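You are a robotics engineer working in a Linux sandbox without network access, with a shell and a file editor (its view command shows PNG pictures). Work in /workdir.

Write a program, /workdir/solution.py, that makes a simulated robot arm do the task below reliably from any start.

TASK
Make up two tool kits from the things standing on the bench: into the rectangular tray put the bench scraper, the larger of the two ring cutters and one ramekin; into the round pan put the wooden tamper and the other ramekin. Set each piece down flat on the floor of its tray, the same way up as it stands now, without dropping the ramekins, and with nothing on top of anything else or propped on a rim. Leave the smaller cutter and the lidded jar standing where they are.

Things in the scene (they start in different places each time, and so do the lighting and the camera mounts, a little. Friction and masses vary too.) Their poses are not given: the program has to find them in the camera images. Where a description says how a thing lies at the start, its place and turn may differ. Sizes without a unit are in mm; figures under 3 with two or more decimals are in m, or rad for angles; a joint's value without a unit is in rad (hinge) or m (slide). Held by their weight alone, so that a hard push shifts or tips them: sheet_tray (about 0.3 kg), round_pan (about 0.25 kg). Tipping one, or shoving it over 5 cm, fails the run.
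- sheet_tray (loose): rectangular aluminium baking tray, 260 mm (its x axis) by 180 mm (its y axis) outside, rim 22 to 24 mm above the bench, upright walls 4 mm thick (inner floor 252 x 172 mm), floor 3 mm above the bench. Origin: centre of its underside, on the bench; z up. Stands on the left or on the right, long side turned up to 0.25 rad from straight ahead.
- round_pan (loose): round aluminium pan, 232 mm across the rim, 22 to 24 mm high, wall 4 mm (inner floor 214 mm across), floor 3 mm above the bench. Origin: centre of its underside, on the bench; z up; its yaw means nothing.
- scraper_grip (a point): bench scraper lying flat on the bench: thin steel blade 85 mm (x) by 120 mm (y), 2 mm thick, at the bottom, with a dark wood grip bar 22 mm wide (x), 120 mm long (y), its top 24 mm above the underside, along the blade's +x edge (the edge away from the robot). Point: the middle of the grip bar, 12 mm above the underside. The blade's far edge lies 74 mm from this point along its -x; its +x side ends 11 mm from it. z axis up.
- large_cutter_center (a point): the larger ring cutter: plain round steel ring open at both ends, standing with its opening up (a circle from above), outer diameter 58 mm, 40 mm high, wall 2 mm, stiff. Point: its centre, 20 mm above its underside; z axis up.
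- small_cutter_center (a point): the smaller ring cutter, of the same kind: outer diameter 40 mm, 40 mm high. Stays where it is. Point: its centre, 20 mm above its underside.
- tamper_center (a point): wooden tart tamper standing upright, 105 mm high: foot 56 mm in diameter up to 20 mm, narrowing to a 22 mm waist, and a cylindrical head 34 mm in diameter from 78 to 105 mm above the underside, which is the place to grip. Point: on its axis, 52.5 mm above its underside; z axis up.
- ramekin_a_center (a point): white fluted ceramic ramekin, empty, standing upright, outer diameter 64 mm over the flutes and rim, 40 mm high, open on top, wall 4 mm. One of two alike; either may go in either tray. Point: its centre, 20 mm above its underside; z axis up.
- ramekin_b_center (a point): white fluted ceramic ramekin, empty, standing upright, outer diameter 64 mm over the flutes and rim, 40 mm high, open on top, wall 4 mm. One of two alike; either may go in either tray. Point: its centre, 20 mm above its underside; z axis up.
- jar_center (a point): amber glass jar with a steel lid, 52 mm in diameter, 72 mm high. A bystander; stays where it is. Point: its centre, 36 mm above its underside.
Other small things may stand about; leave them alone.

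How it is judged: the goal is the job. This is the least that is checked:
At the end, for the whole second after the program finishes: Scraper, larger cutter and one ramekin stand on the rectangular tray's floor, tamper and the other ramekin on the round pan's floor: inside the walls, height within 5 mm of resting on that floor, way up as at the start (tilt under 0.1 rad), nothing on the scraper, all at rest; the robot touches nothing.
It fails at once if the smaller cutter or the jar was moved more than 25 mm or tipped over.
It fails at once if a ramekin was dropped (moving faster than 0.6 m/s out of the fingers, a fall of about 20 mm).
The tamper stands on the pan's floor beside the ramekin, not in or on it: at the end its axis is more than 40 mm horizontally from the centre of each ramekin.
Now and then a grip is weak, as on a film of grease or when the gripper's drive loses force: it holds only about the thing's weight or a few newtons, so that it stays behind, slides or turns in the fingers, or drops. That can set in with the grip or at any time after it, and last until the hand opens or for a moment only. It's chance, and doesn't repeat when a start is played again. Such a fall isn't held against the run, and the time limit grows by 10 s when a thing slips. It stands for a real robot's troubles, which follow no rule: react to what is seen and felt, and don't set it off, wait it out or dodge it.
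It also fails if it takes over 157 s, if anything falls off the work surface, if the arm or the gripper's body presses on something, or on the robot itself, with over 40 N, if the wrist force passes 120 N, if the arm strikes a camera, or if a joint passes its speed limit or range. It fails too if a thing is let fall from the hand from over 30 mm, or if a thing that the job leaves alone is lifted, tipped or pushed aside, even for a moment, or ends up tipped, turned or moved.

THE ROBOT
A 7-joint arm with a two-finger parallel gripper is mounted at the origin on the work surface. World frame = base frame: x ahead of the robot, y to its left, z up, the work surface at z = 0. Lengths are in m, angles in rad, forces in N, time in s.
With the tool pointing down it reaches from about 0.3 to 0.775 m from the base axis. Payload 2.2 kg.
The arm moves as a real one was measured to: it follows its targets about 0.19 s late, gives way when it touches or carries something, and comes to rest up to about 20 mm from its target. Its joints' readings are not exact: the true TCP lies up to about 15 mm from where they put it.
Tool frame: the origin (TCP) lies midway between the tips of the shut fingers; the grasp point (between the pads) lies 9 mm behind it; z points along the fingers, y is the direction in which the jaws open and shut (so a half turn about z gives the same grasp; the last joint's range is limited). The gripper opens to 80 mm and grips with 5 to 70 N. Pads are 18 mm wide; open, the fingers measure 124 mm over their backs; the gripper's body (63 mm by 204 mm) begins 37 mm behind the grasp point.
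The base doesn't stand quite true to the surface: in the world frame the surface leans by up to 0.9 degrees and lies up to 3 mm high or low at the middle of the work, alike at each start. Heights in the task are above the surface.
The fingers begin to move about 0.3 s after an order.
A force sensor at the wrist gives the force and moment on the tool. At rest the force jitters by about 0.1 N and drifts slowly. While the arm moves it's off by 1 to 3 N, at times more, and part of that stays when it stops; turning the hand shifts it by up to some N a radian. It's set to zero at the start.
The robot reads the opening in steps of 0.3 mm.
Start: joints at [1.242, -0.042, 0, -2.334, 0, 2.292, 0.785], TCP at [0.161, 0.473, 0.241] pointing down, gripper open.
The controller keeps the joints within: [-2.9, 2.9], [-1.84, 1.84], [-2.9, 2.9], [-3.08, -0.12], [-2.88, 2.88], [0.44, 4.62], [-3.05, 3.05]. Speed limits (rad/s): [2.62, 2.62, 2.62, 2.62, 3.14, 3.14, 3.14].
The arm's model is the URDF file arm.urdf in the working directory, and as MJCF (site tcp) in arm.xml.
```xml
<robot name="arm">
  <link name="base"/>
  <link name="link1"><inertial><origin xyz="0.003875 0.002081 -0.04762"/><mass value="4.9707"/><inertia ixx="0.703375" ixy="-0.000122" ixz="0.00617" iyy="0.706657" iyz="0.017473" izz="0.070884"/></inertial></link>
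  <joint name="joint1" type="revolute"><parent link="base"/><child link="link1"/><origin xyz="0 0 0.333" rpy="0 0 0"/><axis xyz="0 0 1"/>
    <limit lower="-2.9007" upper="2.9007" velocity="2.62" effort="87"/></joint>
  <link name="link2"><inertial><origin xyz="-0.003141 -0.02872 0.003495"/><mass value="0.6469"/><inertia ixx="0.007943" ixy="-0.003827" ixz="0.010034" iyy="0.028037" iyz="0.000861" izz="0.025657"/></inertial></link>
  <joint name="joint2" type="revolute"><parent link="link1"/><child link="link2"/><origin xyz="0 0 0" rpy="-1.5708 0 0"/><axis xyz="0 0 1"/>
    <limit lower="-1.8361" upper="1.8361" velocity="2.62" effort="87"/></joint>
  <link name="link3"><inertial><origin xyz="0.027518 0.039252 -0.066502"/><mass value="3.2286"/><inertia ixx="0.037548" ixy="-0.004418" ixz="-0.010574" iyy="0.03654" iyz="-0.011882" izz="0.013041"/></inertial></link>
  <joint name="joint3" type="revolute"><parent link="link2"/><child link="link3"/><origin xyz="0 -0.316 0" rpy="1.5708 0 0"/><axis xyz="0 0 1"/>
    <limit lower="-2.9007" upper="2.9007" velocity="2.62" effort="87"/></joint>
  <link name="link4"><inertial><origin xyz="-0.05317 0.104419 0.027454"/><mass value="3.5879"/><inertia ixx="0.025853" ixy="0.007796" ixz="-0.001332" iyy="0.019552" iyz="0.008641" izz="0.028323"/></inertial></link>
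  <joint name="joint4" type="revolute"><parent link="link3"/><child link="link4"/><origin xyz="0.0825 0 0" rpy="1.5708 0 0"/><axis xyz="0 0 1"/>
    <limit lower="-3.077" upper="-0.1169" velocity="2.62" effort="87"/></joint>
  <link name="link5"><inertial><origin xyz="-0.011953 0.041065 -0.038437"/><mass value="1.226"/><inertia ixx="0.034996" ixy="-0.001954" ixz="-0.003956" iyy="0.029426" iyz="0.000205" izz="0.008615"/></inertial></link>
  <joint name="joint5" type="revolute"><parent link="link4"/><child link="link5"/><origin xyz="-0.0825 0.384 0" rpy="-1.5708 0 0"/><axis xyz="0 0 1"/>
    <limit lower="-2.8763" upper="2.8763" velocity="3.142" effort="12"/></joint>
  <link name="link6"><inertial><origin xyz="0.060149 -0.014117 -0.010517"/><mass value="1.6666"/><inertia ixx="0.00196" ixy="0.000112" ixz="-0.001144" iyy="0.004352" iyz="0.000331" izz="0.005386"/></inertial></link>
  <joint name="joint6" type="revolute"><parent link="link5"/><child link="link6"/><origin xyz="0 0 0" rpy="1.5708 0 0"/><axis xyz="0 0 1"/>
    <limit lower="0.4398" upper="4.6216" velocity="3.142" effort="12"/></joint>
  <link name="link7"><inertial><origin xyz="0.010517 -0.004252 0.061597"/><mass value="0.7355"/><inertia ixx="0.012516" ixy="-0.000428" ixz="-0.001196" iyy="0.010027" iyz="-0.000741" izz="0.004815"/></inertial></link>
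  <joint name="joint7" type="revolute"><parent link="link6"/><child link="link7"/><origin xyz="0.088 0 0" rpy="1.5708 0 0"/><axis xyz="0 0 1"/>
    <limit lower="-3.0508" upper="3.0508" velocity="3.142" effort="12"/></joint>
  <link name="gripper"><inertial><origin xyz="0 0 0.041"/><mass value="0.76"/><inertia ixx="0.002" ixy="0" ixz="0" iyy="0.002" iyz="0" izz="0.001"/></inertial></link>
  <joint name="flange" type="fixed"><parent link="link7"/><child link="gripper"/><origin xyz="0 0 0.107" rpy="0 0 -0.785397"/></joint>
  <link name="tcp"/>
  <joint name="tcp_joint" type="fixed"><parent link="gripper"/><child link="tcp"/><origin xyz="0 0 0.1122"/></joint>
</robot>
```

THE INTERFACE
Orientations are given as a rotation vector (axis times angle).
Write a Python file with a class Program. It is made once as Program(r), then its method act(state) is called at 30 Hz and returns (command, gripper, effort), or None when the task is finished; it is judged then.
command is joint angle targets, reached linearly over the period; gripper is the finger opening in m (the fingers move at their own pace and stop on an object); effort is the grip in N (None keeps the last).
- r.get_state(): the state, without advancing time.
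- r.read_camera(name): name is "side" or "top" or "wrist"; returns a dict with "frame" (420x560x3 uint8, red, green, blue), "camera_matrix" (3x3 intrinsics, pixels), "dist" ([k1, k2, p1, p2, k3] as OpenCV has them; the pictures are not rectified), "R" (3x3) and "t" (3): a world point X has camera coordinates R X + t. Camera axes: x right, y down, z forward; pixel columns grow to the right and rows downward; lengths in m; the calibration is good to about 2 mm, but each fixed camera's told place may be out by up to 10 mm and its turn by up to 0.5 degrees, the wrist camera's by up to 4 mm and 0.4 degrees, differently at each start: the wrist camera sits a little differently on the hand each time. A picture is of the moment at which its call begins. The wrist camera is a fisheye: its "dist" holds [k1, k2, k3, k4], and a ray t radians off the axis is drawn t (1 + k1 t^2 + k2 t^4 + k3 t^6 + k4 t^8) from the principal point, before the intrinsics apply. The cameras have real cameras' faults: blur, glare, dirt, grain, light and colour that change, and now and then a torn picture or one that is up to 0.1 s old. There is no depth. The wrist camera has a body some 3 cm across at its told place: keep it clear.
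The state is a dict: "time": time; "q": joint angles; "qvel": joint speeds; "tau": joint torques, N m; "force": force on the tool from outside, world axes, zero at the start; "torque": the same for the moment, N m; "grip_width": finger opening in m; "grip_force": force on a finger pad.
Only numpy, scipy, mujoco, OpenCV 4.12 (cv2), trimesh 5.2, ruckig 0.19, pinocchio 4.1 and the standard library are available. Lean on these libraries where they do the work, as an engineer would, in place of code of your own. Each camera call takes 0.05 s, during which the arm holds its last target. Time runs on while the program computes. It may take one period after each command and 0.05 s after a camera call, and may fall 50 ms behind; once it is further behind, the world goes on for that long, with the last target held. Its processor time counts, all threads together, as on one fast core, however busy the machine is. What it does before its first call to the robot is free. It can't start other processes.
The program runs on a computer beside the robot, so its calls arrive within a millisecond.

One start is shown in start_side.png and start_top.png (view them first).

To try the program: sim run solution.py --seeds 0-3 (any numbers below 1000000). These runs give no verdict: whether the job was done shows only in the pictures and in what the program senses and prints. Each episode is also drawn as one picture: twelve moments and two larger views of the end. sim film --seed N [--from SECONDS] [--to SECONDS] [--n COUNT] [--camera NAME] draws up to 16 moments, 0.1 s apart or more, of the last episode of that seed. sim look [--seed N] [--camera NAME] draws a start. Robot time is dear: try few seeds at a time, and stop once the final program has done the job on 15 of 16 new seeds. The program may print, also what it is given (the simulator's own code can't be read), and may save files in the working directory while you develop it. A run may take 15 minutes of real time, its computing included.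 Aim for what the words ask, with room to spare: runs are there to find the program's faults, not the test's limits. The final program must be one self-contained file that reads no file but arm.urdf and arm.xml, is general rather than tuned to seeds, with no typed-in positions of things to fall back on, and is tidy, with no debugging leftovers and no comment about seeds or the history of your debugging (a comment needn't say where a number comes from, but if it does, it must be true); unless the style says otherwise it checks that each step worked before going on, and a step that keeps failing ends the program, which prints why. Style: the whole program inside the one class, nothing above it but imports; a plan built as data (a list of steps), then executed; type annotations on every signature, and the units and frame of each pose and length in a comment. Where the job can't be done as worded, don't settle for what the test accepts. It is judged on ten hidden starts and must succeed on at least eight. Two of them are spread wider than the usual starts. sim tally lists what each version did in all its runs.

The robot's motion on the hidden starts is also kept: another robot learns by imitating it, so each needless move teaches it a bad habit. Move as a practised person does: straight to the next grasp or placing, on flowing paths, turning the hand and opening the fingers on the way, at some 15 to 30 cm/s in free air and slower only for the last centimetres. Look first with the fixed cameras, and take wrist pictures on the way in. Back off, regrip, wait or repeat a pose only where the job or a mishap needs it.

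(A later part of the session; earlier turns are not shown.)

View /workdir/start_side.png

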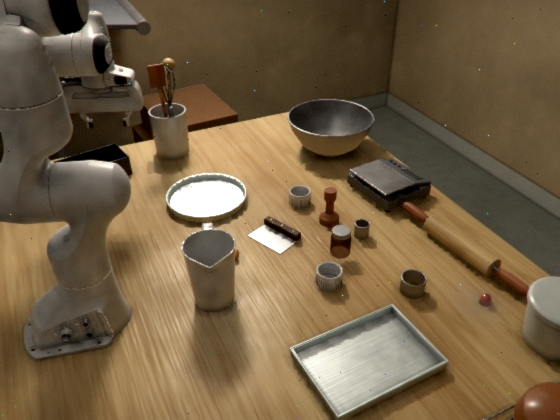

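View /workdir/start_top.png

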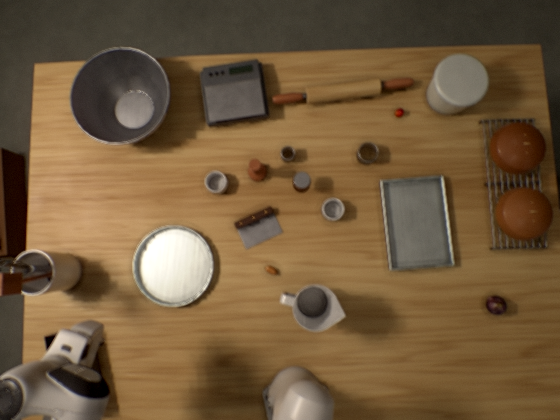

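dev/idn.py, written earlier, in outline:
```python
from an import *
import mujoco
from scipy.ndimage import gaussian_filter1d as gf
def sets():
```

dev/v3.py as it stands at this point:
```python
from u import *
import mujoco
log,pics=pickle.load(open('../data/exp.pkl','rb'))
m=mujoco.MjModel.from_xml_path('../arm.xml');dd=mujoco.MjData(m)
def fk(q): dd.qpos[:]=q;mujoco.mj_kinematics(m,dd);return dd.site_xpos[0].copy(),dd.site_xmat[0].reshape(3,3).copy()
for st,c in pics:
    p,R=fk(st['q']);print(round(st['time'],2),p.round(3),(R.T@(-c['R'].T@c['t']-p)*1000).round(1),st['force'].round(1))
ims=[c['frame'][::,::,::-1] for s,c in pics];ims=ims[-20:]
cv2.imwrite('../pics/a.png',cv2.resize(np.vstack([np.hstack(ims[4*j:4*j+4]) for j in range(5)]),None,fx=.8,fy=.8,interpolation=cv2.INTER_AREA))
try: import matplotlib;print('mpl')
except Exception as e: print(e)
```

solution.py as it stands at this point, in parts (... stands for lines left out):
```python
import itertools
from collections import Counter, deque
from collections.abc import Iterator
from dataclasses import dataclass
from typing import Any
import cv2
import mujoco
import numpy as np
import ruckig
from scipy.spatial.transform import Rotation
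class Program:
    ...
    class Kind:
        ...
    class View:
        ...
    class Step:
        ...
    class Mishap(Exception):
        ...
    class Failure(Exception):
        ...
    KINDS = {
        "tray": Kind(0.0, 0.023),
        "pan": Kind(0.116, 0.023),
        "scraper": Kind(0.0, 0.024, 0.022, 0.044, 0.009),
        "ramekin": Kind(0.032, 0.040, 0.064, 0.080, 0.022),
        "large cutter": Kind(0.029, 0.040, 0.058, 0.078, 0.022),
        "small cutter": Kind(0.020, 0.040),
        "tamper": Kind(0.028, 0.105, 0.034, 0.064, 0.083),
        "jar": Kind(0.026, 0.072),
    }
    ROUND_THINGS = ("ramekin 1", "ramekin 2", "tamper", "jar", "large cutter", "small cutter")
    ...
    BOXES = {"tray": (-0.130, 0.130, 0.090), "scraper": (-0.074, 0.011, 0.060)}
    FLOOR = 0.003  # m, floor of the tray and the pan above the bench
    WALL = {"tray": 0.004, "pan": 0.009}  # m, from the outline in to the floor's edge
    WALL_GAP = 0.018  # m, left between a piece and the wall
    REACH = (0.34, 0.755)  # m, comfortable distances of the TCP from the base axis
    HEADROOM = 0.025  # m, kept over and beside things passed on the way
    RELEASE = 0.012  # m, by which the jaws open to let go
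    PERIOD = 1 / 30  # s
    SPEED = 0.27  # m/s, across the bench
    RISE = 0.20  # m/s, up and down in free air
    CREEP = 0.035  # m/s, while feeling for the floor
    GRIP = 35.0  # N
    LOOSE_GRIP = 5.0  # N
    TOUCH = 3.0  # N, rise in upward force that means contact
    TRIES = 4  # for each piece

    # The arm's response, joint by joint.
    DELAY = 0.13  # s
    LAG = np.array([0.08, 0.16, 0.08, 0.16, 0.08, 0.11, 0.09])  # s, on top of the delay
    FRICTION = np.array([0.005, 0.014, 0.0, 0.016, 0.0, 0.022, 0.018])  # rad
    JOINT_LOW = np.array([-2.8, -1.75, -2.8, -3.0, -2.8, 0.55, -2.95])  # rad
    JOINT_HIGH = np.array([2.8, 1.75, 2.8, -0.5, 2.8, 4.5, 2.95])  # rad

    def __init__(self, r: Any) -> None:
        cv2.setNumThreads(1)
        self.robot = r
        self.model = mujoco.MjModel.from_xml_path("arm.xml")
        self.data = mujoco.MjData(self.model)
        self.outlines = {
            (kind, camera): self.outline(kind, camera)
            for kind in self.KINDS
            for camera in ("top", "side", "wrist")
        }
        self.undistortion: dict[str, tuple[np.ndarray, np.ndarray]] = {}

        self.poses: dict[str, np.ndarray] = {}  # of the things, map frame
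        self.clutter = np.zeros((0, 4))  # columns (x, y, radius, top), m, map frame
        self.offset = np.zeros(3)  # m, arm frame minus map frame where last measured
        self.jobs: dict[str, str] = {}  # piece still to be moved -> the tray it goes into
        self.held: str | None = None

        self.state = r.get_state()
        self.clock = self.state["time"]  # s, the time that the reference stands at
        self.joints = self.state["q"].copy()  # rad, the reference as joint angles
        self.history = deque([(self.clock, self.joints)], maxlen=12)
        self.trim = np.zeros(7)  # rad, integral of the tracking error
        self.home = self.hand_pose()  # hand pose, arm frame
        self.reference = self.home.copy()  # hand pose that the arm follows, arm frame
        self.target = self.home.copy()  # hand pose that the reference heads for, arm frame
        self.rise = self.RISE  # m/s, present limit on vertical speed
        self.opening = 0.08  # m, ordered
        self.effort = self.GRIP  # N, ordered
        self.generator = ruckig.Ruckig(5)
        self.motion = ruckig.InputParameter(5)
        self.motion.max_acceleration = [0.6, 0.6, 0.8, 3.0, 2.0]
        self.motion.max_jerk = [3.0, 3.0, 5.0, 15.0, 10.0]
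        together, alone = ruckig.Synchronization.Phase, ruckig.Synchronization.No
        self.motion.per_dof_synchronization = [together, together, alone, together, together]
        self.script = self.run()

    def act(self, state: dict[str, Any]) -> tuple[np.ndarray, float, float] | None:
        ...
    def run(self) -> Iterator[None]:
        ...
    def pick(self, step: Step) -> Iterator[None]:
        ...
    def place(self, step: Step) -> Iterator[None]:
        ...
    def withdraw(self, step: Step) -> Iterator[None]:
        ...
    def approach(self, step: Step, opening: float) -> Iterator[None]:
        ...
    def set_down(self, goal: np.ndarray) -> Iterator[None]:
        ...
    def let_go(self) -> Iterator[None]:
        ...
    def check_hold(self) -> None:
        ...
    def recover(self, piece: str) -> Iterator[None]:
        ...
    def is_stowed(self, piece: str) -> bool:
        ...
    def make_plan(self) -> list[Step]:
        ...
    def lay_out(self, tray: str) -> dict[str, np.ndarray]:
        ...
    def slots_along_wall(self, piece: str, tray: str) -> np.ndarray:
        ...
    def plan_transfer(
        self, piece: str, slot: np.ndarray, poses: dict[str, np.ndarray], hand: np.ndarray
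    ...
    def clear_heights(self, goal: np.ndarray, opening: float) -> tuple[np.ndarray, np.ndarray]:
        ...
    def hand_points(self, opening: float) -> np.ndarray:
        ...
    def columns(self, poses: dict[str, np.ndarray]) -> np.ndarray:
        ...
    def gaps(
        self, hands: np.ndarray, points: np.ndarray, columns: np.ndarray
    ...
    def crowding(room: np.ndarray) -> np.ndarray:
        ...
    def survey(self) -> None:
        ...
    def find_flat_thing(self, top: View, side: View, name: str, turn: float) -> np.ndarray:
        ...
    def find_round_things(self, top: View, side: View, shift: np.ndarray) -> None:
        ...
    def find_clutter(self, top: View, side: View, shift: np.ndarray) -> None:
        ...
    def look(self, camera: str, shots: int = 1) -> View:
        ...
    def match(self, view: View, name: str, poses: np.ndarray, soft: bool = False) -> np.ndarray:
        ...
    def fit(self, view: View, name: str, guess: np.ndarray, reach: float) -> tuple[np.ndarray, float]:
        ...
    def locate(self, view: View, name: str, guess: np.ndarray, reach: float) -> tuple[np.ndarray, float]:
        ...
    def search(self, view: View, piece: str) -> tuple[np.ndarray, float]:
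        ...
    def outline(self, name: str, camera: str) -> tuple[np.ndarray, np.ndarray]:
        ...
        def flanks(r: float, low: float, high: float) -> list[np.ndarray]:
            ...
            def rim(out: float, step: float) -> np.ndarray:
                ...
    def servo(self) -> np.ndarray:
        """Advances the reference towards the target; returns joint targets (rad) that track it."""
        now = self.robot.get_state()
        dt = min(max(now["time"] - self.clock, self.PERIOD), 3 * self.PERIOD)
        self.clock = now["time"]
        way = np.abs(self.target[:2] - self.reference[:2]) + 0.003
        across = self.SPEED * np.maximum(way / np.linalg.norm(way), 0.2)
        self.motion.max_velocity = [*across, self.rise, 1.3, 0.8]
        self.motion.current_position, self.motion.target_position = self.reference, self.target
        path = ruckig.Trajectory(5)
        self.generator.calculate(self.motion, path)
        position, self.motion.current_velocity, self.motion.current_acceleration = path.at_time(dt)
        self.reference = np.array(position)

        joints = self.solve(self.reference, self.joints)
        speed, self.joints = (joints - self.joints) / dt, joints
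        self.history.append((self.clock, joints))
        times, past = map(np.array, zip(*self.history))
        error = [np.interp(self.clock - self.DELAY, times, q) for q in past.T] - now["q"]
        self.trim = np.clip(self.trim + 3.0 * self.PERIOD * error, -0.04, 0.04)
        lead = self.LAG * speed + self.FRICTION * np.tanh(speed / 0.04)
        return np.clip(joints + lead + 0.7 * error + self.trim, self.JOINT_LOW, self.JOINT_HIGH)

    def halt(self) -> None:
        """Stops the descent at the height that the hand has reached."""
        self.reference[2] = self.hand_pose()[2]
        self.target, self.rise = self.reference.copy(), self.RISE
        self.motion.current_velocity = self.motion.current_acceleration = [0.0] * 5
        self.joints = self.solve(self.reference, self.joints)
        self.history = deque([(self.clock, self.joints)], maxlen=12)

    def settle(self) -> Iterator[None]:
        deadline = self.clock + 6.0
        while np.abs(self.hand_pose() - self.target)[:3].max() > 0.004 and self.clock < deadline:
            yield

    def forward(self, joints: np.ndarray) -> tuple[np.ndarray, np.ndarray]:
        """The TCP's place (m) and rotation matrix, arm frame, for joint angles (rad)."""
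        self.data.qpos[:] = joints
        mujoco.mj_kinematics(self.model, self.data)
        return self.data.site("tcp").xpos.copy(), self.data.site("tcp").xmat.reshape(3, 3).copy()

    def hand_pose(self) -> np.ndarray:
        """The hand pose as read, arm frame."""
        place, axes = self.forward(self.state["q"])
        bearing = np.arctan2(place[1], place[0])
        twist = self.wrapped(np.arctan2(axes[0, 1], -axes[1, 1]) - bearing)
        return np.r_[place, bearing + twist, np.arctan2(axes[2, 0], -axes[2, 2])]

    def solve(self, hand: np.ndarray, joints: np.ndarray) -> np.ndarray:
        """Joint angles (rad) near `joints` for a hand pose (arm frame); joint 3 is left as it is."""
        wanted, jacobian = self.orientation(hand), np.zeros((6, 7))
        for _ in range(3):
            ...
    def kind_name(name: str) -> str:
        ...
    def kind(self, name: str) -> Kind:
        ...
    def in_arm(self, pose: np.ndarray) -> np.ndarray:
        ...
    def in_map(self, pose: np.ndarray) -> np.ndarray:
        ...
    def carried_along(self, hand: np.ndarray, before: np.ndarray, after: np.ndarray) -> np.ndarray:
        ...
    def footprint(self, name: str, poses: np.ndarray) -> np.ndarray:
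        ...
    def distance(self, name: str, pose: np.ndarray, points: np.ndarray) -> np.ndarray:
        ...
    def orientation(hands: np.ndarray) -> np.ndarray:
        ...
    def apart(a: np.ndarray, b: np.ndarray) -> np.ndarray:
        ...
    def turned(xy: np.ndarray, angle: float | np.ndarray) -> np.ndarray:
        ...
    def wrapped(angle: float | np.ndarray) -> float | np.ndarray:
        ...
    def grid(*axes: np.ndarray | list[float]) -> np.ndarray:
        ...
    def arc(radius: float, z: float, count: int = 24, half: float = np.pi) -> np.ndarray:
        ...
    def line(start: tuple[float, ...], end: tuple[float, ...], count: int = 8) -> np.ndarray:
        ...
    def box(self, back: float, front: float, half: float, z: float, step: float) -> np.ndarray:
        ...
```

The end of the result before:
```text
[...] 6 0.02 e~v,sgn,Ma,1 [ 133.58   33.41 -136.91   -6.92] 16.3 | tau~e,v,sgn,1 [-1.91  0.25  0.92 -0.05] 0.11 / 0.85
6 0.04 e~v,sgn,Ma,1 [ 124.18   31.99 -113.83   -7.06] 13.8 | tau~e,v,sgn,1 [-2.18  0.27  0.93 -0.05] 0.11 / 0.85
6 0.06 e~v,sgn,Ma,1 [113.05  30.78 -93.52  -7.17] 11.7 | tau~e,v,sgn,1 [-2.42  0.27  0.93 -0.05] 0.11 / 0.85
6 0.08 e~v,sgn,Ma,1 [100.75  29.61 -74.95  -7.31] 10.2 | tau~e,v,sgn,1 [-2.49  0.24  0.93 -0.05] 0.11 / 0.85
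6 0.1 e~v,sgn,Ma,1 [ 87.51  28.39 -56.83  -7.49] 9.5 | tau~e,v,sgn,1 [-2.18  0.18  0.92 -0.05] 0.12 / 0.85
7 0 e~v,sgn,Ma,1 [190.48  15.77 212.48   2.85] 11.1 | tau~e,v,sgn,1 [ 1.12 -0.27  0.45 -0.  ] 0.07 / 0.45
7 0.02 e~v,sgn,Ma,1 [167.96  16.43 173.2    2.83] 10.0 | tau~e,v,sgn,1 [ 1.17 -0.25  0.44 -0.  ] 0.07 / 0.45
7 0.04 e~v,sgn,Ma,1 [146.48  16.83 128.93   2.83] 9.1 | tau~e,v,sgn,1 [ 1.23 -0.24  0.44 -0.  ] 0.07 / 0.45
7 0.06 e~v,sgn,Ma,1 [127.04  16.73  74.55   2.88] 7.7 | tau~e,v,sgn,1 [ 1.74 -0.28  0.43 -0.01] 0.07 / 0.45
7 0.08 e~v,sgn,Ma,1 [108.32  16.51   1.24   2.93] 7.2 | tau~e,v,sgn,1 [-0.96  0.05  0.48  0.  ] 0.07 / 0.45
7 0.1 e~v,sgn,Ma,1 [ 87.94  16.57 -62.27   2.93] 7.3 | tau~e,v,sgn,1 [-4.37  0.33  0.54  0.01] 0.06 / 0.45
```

```bash
cd /workdir/dev; cat > idn2.py <<'E'
from idn import *
D=[]
for S in sets():
    t=np.array([s['time'] for s,c in S]);Q,V,T=[np.array([s[k] for s,c in S]) for k in ['q','qvel','tau']];C=np.array([c for s,c in S])
    G=[];Js=[]
    for q,v in zip(Q,V):
        d.qpos[:]=q;d.qvel[:]=v;mujoco.mj_forward(m,d);G.append(d.qfrc_bias.copy());J=np.zeros((6,7));mujoco.mj_jacSite(m,d,J[:3],J[3:],0)
        Jf=np.zeros((6,7));mujoco.mj_jacBody(m,d,Jf[:3],Jf[3:],m.nbody-1);Js.append([J,Jf])
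    D.append((t,Q,V,T-G,C,np.array(Js)))
from scipy.signal import lfilter
for site in [0,1]:
 for dl,tf in [(0,0),(.02,0),(.04,0),(.06,0),(.08,0),(0,.03),(0,.06),(.03,.03),(0,.09),(.03,.06)]:
    X=[];Y=[]
    for t,Q,V,T,C,Js in D:
        tt=np.arange(t[0],t[-1],.002);c=cmd_at(t,C,tt-dl)
        if tf: a=.002/tf;c=lfilter([a],[1,a-1],c-c[0],axis=0)+c[0]
        E=np.stack([np.interp(t,tt,c[:,k]) for k in range(7)],1)-Q
        for e,v,ta,J in zip(E,V,T,Js[:,site]):
            A,B=J[:3].T@J[:3],J[3:].T@J[3:]
            X.append(np.c_[np.diag(e),A@e,B@e,-np.diag(v),-A@v,-B@v,np.eye(7)]);Y.append(ta)
    X=np.vstack(X);Y=np.concatenate(Y);c=np.linalg.lstsq(X,Y,rcond=None)[0];print(site,dl,tf,c.round(1),(X@c-Y).reshape(-1,7).std(0))
E
python3 idn2.py
```

```text
0 0 0 [ 39.5  32.   73.8  11.4  37.4  22.1  12.9 166.9   5.3   9.1   6.2  -6.    3.2   1.5   2.2   2.1  20.5   1.1  -0.1  -0.7  -0.1   0.3   0.    0.1  -0. ] [0.5  0.7  0.44 0.61 0.14 0.3  0.18]
0 0.02 0 [ 41.1  34.8  70.8  13.8  37.3  25.3  13.9 204.2   5.8   8.4   6.6  -3.7   3.8   1.6   2.6   2.1  23.6   1.   -0.1  -0.5  -0.1   0.3   0.    0.   -0. ] [0.48 0.58 0.41 0.52 0.13 0.26 0.16]
0 0.04 0 [ 43.5  37.8  65.6  16.4  37.2  28.5  14.8 248.4   6.3   7.8   7.1  -1.7   4.3   1.8   2.9   2.   26.6   0.9  -0.1  -0.3  -0.    0.2   0.    0.   -0. ] [0.45 0.45 0.38 0.41 0.12 0.23 0.14]
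0 0.06 0 [ 52.3  40.3  58.3  19.2  36.2  31.   15.  305.7   8.1   7.9   7.4   0.2   4.8   2.    3.    1.9  29.7   1.   -0.1  -0.   -0.    0.1   0.   -0.   -0.1] [0.3  0.25 0.27 0.29 0.1  0.23 0.09]
0 0.08 0 [ 59.2  43.3  50.2  20.9  36.1  33.1  15.  360.9   8.7   7.4   7.7   3.4   5.    1.7   2.9   1.6  30.9   0.9  -0.1   0.3  -0.   -0.1  -0.   -0.1  -0.1] [0.27 0.17 0.24 0.26 0.1  0.26 0.09]
0 0 0.03 [ 43.9  35.5  70.   14.7  36.7  26.4  14.2 221.3   6.5   8.6   6.7  -2.7   4.    1.6   2.7   2.1  24.7   1.1  -0.1  -0.4  -0.1   0.2   0.    0.   -0. ] [0.44 0.54 0.38 0.48 0.12 0.25 0.14]
0 0 0.06 [ 48.4  39.1  64.9  17.7  36.2  30.   14.9 282.5   7.5   7.7   6.9   0.3   4.5   1.7   2.8   1.8  26.5   1.   -0.1  -0.1  -0.    0.1   0.   -0.   -0.1] [0.38 0.4  0.33 0.37 0.11 0.23 0.11]
0 0.03 0.03 [ 50.5  39.8  60.9  18.6  36.3  30.8  15.  297.1   7.7   7.8   7.2   0.7   4.7   1.7   3.    1.9  28.9   1.   -0.1  -0.1  -0.    0.1   0.   -0.   -0.1] [0.36 0.31 0.31 0.32 0.11 0.23 0.11]
0 0 0.09 [ 51.3  42.9  58.3  19.8  36.4  32.3  15.3 329.1   8.    6.3   6.9   2.8   4.5   1.7   2.3   1.5  23.8   0.8  -0.1   0.1  -0.    0.    0.   -0.   -0.1] [0.34 0.32 0.29 0.32 0.11 0.24 0.1 ]
0 0.03 0.06 [ 55.9  44.   53.   20.5  36.3  33.4  15.2 361.4   8.3   6.7   7.4   3.2   4.7   1.6   2.6   1.5  27.6   0.8  -0.1   0.3  -0.   -0.1   0.   -0.1  -0.1] [0.33 0.24 0.28 0.29 0.11 0.26 0.1 ]
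1 0 0 [ 31.6  25.6  73.8  14.   40.1  18.7  11.5 190.7   7.1   7.5   5.4  -5.9   3.6  -1.7   1.6   1.8  24.2   1.6  -0.1  -0.7  -0.    0.4   0.    0.1  -0. ] [0.5  0.71 0.42 0.58 0.11 0.27 0.17]
1 0.02 0 [ 31.8  27.   70.9  16.9  39.6  21.2  12.  233.9   8.2   6.7   5.7  -3.6   4.3  -2.1   2.    1.7  27.8   1.6  -0.1  -0.5  -0.    0.3   0.    0.   -0. ] [0.48 0.59 0.39 0.48 0.1  0.22 0.14]
1 0.04 0 [ 32.6  28.4  65.8  20.   38.9  23.5  12.2 286.1   9.5   6.    6.   -1.6   4.9  -2.4   2.2   1.6  31.4   1.6  -0.1  -0.3  -0.    0.2   0.    0.   -0. ] [0.45 0.45 0.36 0.36 0.08 0.15 0.12]
1 0.06 0 [ 39.6  28.4  58.6  23.4  36.9  24.9  11.4 356.7  12.6   6.    6.2   0.3   5.4  -1.9   2.2   1.3  35.4   1.8  -0.1   0.   -0.    0.   -0.   -0.   -0.1] [0.26 0.23 0.23 0.2  0.05 0.07 0.06]
1 0.08 0 [ 45.4  29.   50.2  25.5  35.8  25.8  10.3 427.7  14.5   5.5   6.5   3.8   5.5  -0.8   1.9   1.   37.3   1.7  -0.1   0.3  -0.   -0.1  -0.   -0.1  -0.1] [0.2  0.12 0.17 0.16 0.04 0.05 0.04]
1 0 0.03 [ 33.9  27.1  70.3  18.   38.8  21.9  12.  254.2   9.3   6.8   5.7  -2.5   4.5  -2.    2.    1.7  29.2   1.7  -0.1  -0.4  -0.    0.2   0.    0.   -0. ] [0.43 0.55 0.36 0.44 0.09 0.19 0.12]
1 0 0.06 [ 36.3  28.2  65.2  21.6  37.6  24.2  11.7 328.   11.5   5.9   5.9   0.5   5.   -1.9   2.    1.3  31.6   1.7  -0.1  -0.1  -0.    0.1  -0.   -0.   -0. ] [0.36 0.4  0.3  0.32 0.06 0.11 0.09]
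1 0.03 0.03 [ 38.   28.3  61.2  22.6  37.3  24.8  11.5 345.9  12.    6.    6.1   0.8   5.3  -2.1   2.1   1.3  34.4   1.7  -0.1  -0.   -0.    0.1  -0.   -0.   -0.1] [0.34 0.31 0.28 0.25 0.06 0.09 0.08]
1 0 0.09 [ 37.6  30.2  58.5  23.9  36.9  25.6  11.4 385.2  12.8   4.7   6.    3.    4.9  -1.6   1.5   1.   28.6   1.5  -0.1   0.1  -0.   -0.   -0.   -0.1  -0.1] [0.32 0.3  0.26 0.25 0.05 0.08 0.07]
1 0.03 0.06 [ 41.8  29.8  53.   24.9  36.2  26.1  10.6 427.3  13.9   4.9   6.4   3.4   5.2  -1.7   1.7   0.9  33.4   1.5  -0.1   0.3  -0.   -0.1  -0.   -0.1  -0.1] [0.28 0.21 0.23 0.21 0.04 0.06 0.06]
```

```bash
cd /workdir/dev; cat > idn3.py <<'E'
from idn import *
X=[];Y=[];W=[]
for S in sets():
    t=np.array([s['time'] for s,c in S]);Q,V,T=[np.array([s[k] for s,c in S]) for k in ['q','qvel','tau']];C=np.array([c for s,c in S])
    A=np.gradient(V,t,axis=0);E=cmd_at(t,C,t-.075)-Q
    for q,v,a,ta,e in zip(Q,V,A,T,E):
        d.qpos[:]=q;d.qvel[:]=v;mujoco.mj_forward(m,d);r=np.zeros(7);mujoco.mj_mulM(m,d,r,a)
        J=np.zeros((6,7));mujoco.mj_jacBody(m,d,J[:3],J[3:],m.nbody-1)
        K=np.diag([40,30,50,25,35,25,10])+J.T@np.diag([400]*3+[15]*3)@J;B=np.diag([4,6,5,5,3,2,1])+J.T@np.diag([37]*3+[2]*3)@J
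        X.append([v,r,K@e-B@v,ta-d.qfrc_bias,d.qfrc_bias.copy()])
X=np.array(X);print('ctrl resid',(X[:,2]-X[:,3]).mean(0),(X[:,2]-X[:,3]).std(0))
for k in [0,1,3,5,6]:
    x=X[abs(X[:,0,k])>.02][:,:,k];A=np.c_[np.sign(x[:,0]),x[:,0],x[:,1],1+0*x[:,0]];c=np.linalg.lstsq(A,x[:,2],rcond=None)[0];print(k+1,'sgn,v,Ma,1',c,(A@c-x[:,2]).std())
E
python3 idn3.py
```

```text
ctrl resid [ 0.04 -0.21  0.    0.05  0.02  0.08  0.05] [0.27 0.18 0.19 0.18 0.03 0.04 0.04]
1 sgn,v,Ma,1 [ 0.74  0.55  0.93 -0.15] 0.31562006111502205
2 sgn,v,Ma,1 [ 1.17  0.98  0.96 -2.09] 0.617458911398914
4 sgn,v,Ma,1 [0.92 0.23 0.89 0.65] 0.3442162134882803
6 sgn,v,Ma,1 [ 0.85 -0.    0.86  0.03] 0.09196046028094755
7 sgn,v,Ma,1 [ 0.48 -0.17  0.96  0.05] 0.04611392403164468
```

```bash
cd /workdir; python3 - <<'E'
s=open('solution.py').read()
a=s.index("    # The arm's response, joint by joint.");b=s.index("    JOINT_LOW")
s=s[:a]+'''    # The arm answers late, like springs and dampers at its joints and at its flange.
    DELAY = 0.11  # s
    JOINT_SPRING = np.diag([40.0, 30, 50, 25, 35, 25, 10])  # N m/rad
    JOINT_DAMPER = np.diag([4.0, 6, 5, 5, 3, 2, 1])  # N m s/rad
    FLANGE_SPRING = np.diag([400.0, 400, 400, 15, 15, 15])  # N/m, N m/rad
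    FLANGE_DAMPER = np.diag([37.0, 37, 37, 2, 2, 2])  # N s/m, N m s/rad
    FRICTION = np.array([0.75, 1.15, 0.0, 0.9, 0.0, 0.8, 0.45])  # N m
    SAG = 3.5  # N, weight at the flange that the arm does not make up for by itself
'''+s[b:]
a=s.index("        joints = self.solve(self.reference, self.joints)\n        speed");b=s.index("    def halt(")
s=s[:a]+'''        joints = self.solve(self.reference, self.joints)
        speeds = (joints - self.joints) / dt
        lead = self.lead(speeds, (speeds - self.speeds) / dt)
        self.joints, self.speeds = joints, speeds
        self.history.append((self.clock, joints))
        times, past = map(np.array, zip(*self.history))
        error = [np.interp(self.clock - self.DELAY, times, q) for q in past.T] - now["q"]
        self.trim = np.clip(self.trim + self.KI * self.PERIOD * error, -0.04, 0.04)
        return np.clip(joints + lead + self.KP * error + self.trim, self.JOINT_LOW, self.JOINT_HIGH)

    KI = 1.5
    KP = 0.2

    def lead(self, speeds: np.ndarray, accelerations: np.ndarray) -> np.ndarray:
        """How far (rad) the targets must run ahead for the springs to drive the given joint
        speeds (rad/s) and accelerations (rad/s^2) in the posture last solved for."""
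        jacobian, torque = np.zeros((6, 7)), np.zeros(7)
        flange = self.model.body("gripper").id
        mujoco.mj_jacBody(self.model, self.data, jacobian[:3], jacobian[3:], flange)
        mujoco.mj_forward(self.model, self.data)
        mujoco.mj_mulM(self.model, self.data, torque, accelerations)
        torque += (self.JOINT_DAMPER + jacobian.T @ self.FLANGE_DAMPER @ jacobian) @ speeds
        torque += self.FRICTION * np.tanh(speeds / 0.02) + self.SAG * jacobian[2]
        return np.linalg.solve(self.JOINT_SPRING + jacobian.T @ self.FLANGE_SPRING @ jacobian, torque)

'''+s[b:]
s=s.replace('''        self.history = deque([(self.clock, self.joints)], maxlen=12)
        self.trim''','''        self.speeds = np.zeros(7)  # rad/s, of the reference
        self.history = deque([(self.clock, self.joints)], maxlen=12)
        self.trim''').replace('''        self.joints = self.solve(self.reference, self.joints)
        self.history''','''        self.joints, self.speeds = self.solve(self.reference, self.joints), np.zeros(7)
        self.history''')
open('solution.py','w').write(s)
E
cat > dev/arm.py <<'E'
from idn import *
class Arm:
    def __init__(s,fs=1,load=3.5):
        s.m=mujoco.MjModel.from_xml_path('arm.xml');s.m.opt.gravity[:]=0;s.m.opt.timestep=1/600;s.m.dof_frictionloss[:]=np.array([.75,1.15,1,.92,.8,.85,.48])*fs;s.m.dof_damping[:]=[.5,1,.5,.2,0,0,0]
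        s.m.dof_solimp[:,:2]=.9999;s.m.dof_solref[:,0]=.004
        s.d=mujoco.MjData(s.m);s.d.qpos[:]=load0['state']['q'];s.c=s.d.qpos.copy();s.buf=[s.c]*45;s.load=load;s.n=0
    def get_state(s): return dict(time=s.n/600,q=s.d.qpos.copy(),force=np.zeros(3),grip_width=.08)
    def step(s,c,n):
        c0=s.c;s.c=c.copy();J=np.zeros((6,7))
        for i in range(n):
            s.buf.append(c0+(c-c0)*(i+1)/n);e=s.buf.pop(0)-s.d.qpos;mujoco.mj_step1(s.m,s.d);mujoco.mj_jacBody(s.m,s.d,J[:3],J[3:],s.m.nbody-1);P=Program
            s.d.qfrc_applied[:]=(P.JOINT_SPRING+J.T@P.FLANGE_SPRING@J)@e-(P.JOINT_DAMPER+J.T@P.FLANGE_DAMPER@J)@s.d.qvel-s.load*J[2];mujoco.mj_step2(s.m,s.d);s.n+=1
load0=load(0)
def trial(KP,KI,fs=1,ld=3.5,pl=False):
    a=Arm(fs,ld);p=Program(a);p.KP,p.KI=KP,KI;log=[];rest=[]
    for tg,T,cam in [([.66,-.22,.13,.5,0],4.2,1),([.66,-.22,.083,.5,0],1,0),([.66,-.22,.2,.5,0],.5,0),([.6,.3,.12,.5,0],2.8,1),([.6,.3,.09,.5,0],1,0),([.5,.1,.1,-.5,0],1.6,1),([.505,.105,.02,-.5,0],1.2,0),([.505,.105,.1,-.5,0],1,0)]:
        p.target=np.array(tg,float);t0=p.clock;k=0
        while p.clock<t0+T:
            k+=1;p.state=a.get_state()
            if cam and k%4==0 and .002<p.apart(p.reference,p.target)<.14: a.step(a.c,30)
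            c=p.servo();p.state=a.get_state();log.append((p.clock,p.reference.copy(),p.hand_pose()));a.step(c,20)
        rest.append(np.linalg.norm((p.hand_pose()-p.target)[:3]))
    t,R,H=map(np.array,zip(*log));Rd=np.stack([np.interp(t-.11,t,R[:,k]) for k in range(5)],1);e=(H-Rd)[:,:3]*1000
    print(KP,KI,fs,ld,'rms',e.std(0),'max',abs(e).max(0),np.array(rest)*1000)
    if pl: plot(t,[('z',np.c_[H[:,2],R[:,2]]),('vel',np.gradient(H[:,:3],t,axis=0)),('err',e)],'pics/a.png')
if __name__=='__main__':
  for kp,ki in [(0,0),(0,1),(0,2),(.2,1.5),(.2,2.5),(.4,2)]:
    trial(kp,ki);trial(kp,ki,1.3,5.5);trial(kp,ki,.7,2)
  trial(.2,1.5,1.15,5,True)
E
cd dev; python3 arm.py
```

View /workdir/pics/a.png

```text
0 0 1 3.5 rms [0.72 1.02 1.36] max [2.53 3.61 3.01] [ 0.88  2.03 80.97  0.98  1.74  0.44  1.58  2.55]
0 0 1.3 5.5 rms [1.75 1.95 1.53] max [4.42 5.11 7.52] [ 3.33  6.57 86.89  3.65  6.25  4.46  4.63  5.1 ]
0 0 0.7 2 rms [1.05 1.04 1.77] max [3.54 2.41 6.81] [ 3.85  3.   76.49  2.95  3.42  3.21  3.56  4.94]
0 1 1 3.5 rms [0.81 1.14 1.58] max [2.18 3.25 3.54] [ 2.08  3.19 79.71  0.85  2.1   1.97  1.19  2.52]
0 1 1.3 5.5 rms [2.39 1.62 1.62] max [5.92 4.68 4.23] [ 2.92  4.3  82.52  0.92  3.78  0.9   2.68  4.43]
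0 1 0.7 2 rms [1.47 1.11 2.1 ] max [3.4  3.75 5.8 ] [ 1.52  1.71 77.95  0.97  2.52  3.61  3.36  4.48]
0 2 1 3.5 rms [0.91 1.17 1.86] max [2.6  3.43 5.2 ] [ 2.83  2.13 78.54  1.42  2.25  2.53  2.76  3.55]
0 2 1.3 5.5 rms [2.37 1.48 1.6 ] max [7.55 3.8  5.07] [ 3.42  2.21 80.96  1.36  3.04  2.36  0.86  2.62]
0 2 0.7 2 rms [1.61 1.21 2.37] max [4.27 4.49 6.87] [ 2.37  0.8  76.85  0.89  1.66  2.53  3.53  5.11]
0.2 1.5 1 3.5 rms [0.8  1.1  1.63] max [2.42 3.12 4.16] [ 2.54  2.08 78.77  1.09  2.25  2.44  1.93  2.46]
0.2 1.5 1.3 5.5 rms [1.9  1.4  1.49] max [5.08 3.75 4.47] [ 3.21  2.99 80.78  1.1   2.97  1.03  0.83  2.31]
0.2 1.5 0.7 2 rms [1.41 1.04 2.03] max [3.26 3.59 5.95] [ 1.97  0.54 77.38  0.69  1.79  3.11  3.17  3.82]
0.2 2.5 1 3.5 rms [0.93 1.13 1.88] max [2.63 3.22 5.56] [ 2.76  1.89 77.74  1.48  2.11  2.66  3.05  2.97]
0.2 2.5 1.3 5.5 rms [1.86 1.34 1.59] max [7.   3.74 4.97] [ 3.54  2.02 79.99  1.76  3.12  2.49  1.95  1.66]
0.2 2.5 0.7 2 rms [1.54 1.1  2.27] max [4.22 3.63 6.4 ] [ 2.32  1.28 77.07  0.5   1.07  2.54  2.5   3.64]
0.4 2 1 3.5 rms [0.85 1.05 1.63] max [2.69 3.16 4.65] [ 2.66  1.33 78.2   1.04  1.85  2.71  2.26  2.04]
0.4 2 1.3 5.5 rms [1.54 1.3  1.5 ] max [4.91 3.71 4.59] [ 3.34  2.56 79.32  1.31  2.74  1.78  1.15  1.32]
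0.4 2 0.7 2 rms [1.36 0.98 1.96] max [3.5  3.35 5.78] [ 2.03  0.67 77.47  0.66  1.44  2.85  2.28  3.13]
0.2 1.5 1.15 5 rms [1.22 1.23 1.5 ] max [3.25 3.32 3.92] [ 2.84  2.62 79.47  1.14  2.76  1.71  1.03  1.78]
```

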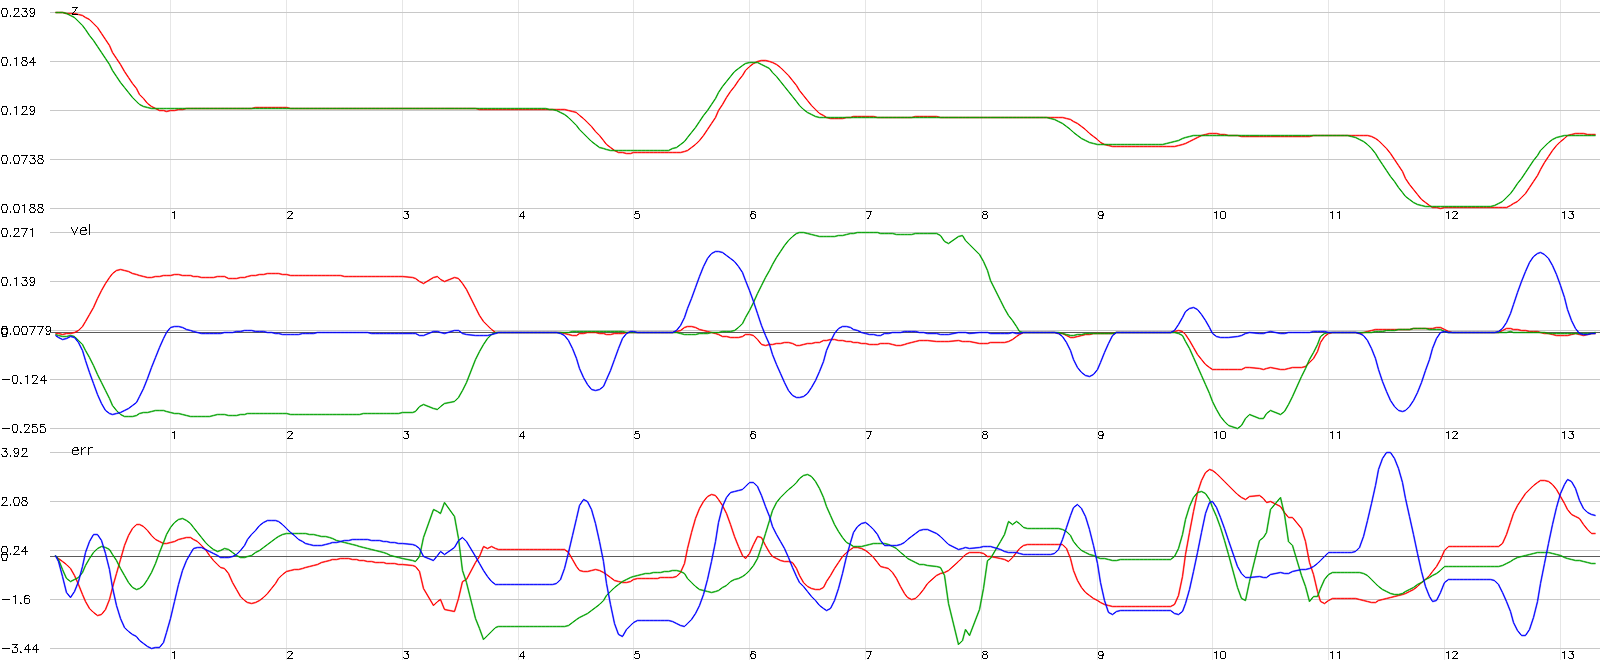

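```bash
cd /workdir; python3 - <<'E'
s=open('solution.py').read()
s=s.replace('''        speeds = (joints - self.joints) / dt
        lead = self.lead(speeds, (speeds - self.speeds) / dt)
        self.joints, self.speeds = joints, speeds
''','''        coming = self.solve(np.array(path.at_time(dt + self.PERIOD)[0]), joints)
        before, after = (joints - self.joints) / dt, (coming - joints) / self.PERIOD
        lead = self.lead((before + after) / 2, (after - before) * 2 / (dt + self.PERIOD))
        self.joints = joints
''').replace("        self.speeds = np.zeros(7)  # rad/s, of the reference\n","").replace("self.joints, self.speeds = self.solve(self.reference, self.joints), np.zeros(7)","self.joints = self.solve(self.reference, self.joints)")
open('solution.py','w').write(s)
E
cd dev; sed -i 's/for kp,ki in .*/for kp,ki in [(0,0),(.2,1.5),(.4,1.5),(.6,1.5),(.6,2.5),(.9,2)]:/' arm.py; python3 arm.py
```

```text
0 0 1 3.5 rms [0.9  1.11 0.72] max [2.93 3.56 2.13] [ 0.85  1.69 80.26  0.66  0.79  0.61  2.26  2.83]
0 0 1.3 5.5 rms [2.04 2.15 1.59] max [5.02 5.08 6.65] [ 3.8   5.92 86.19  3.63  5.47  4.66  5.23  7.17]
0 0 0.7 2 rms [0.88 0.97 0.91] max [3.08 2.27 4.61] [ 3.43  3.05 75.37  3.14  3.7   2.99  3.04  3.34]
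0.2 1.5 1 3.5 rms [1.1  1.09 0.65] max [2.77 3.47 2.16] [ 2.49  1.18 80.65  1.32  1.38  1.33  1.36  2.58]
0.2 1.5 1.3 5.5 rms [2.61 1.41 1.65] max [7.39 3.93 4.88] [ 3.34  2.11 83.55  1.46  3.63  0.88  3.43  5.8 ]
0.2 1.5 0.7 2 rms [0.95 1.08 0.82] max [2.04 3.56 2.25] [ 1.64  0.38 77.74  1.18  1.16  2.34  0.7   0.62]
0.4 1.5 1 3.5 rms [0.91 1.04 0.58] max [2.21 3.31 1.81] [ 2.44  1.13 80.51  1.35  0.97  1.31  1.27  2.06]
0.4 1.5 1.3 5.5 rms [2.22 1.29 1.4 ] max [6.3  3.73 4.01] [ 3.2   2.18 83.27  1.46  3.34  0.72  2.52  4.27]
0.4 1.5 0.7 2 rms [0.84 1.   0.75] max [2.   3.17 2.14] [ 1.49  0.22 77.95  0.94  0.89  2.27  0.54  0.32]
0.6 1.5 1 3.5 rms [0.8  0.98 0.56] max [1.95 3.22 1.56] [ 2.35  1.07 80.16  1.15  0.9   1.24  1.28  1.71]
0.6 1.5 1.3 5.5 rms [1.87 1.22 1.24] max [5.16 3.58 3.4 ] [ 3.12  2.27 82.71  1.33  2.73  0.42  2.04  3.38]
0.6 1.5 0.7 2 rms [0.79 0.91 0.72] max [1.92 2.95 2.11] [ 1.47  0.41 77.94  0.72  0.7   2.06  0.54  0.27]
0.6 2.5 1 3.5 rms [0.76 1.01 0.62] max [2.34 3.45 1.91] [ 2.08  0.68 79.72  1.34  0.57  1.62  1.14  1.51]
0.6 2.5 1.3 5.5 rms [1.81 1.2  1.28] max [6.38 3.84 3.66] [ 3.14  1.56 82.12  1.77  2.23  0.78  1.65  2.61]
0.6 2.5 0.7 2 rms [0.87 0.93 0.78] max [2.43 3.25 2.13] [ 1.59  1.01 78.05  0.65  0.25  2.03  0.68  0.44]
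0.9 2 1 3.5 rms [0.69 0.9  0.7 ] max [2.16 3.53 2.09] [ 2.24  1.39 78.75  0.53  0.39  1.36  1.35  1.42]
0.9 2 1.3 5.5 rms [1.45 1.24 1.18] max [4.84 4.32 3.23] [ 3.02  1.85 81.48  0.98  1.83  0.64  1.81  2.42]
0.9 2 0.7 2 rms [0.79 0.81 0.73] max [2.2  3.3  2.01] [ 1.11  0.79 78.13  0.81  0.46  1.68  0.54  0.62]
0.2 1.5 1.15 5 rms [1.88 1.22 1.14] max [5.48 3.69 3.47] [ 2.88  1.72 82.19  1.38  2.8   0.78  2.2   4.14]
```

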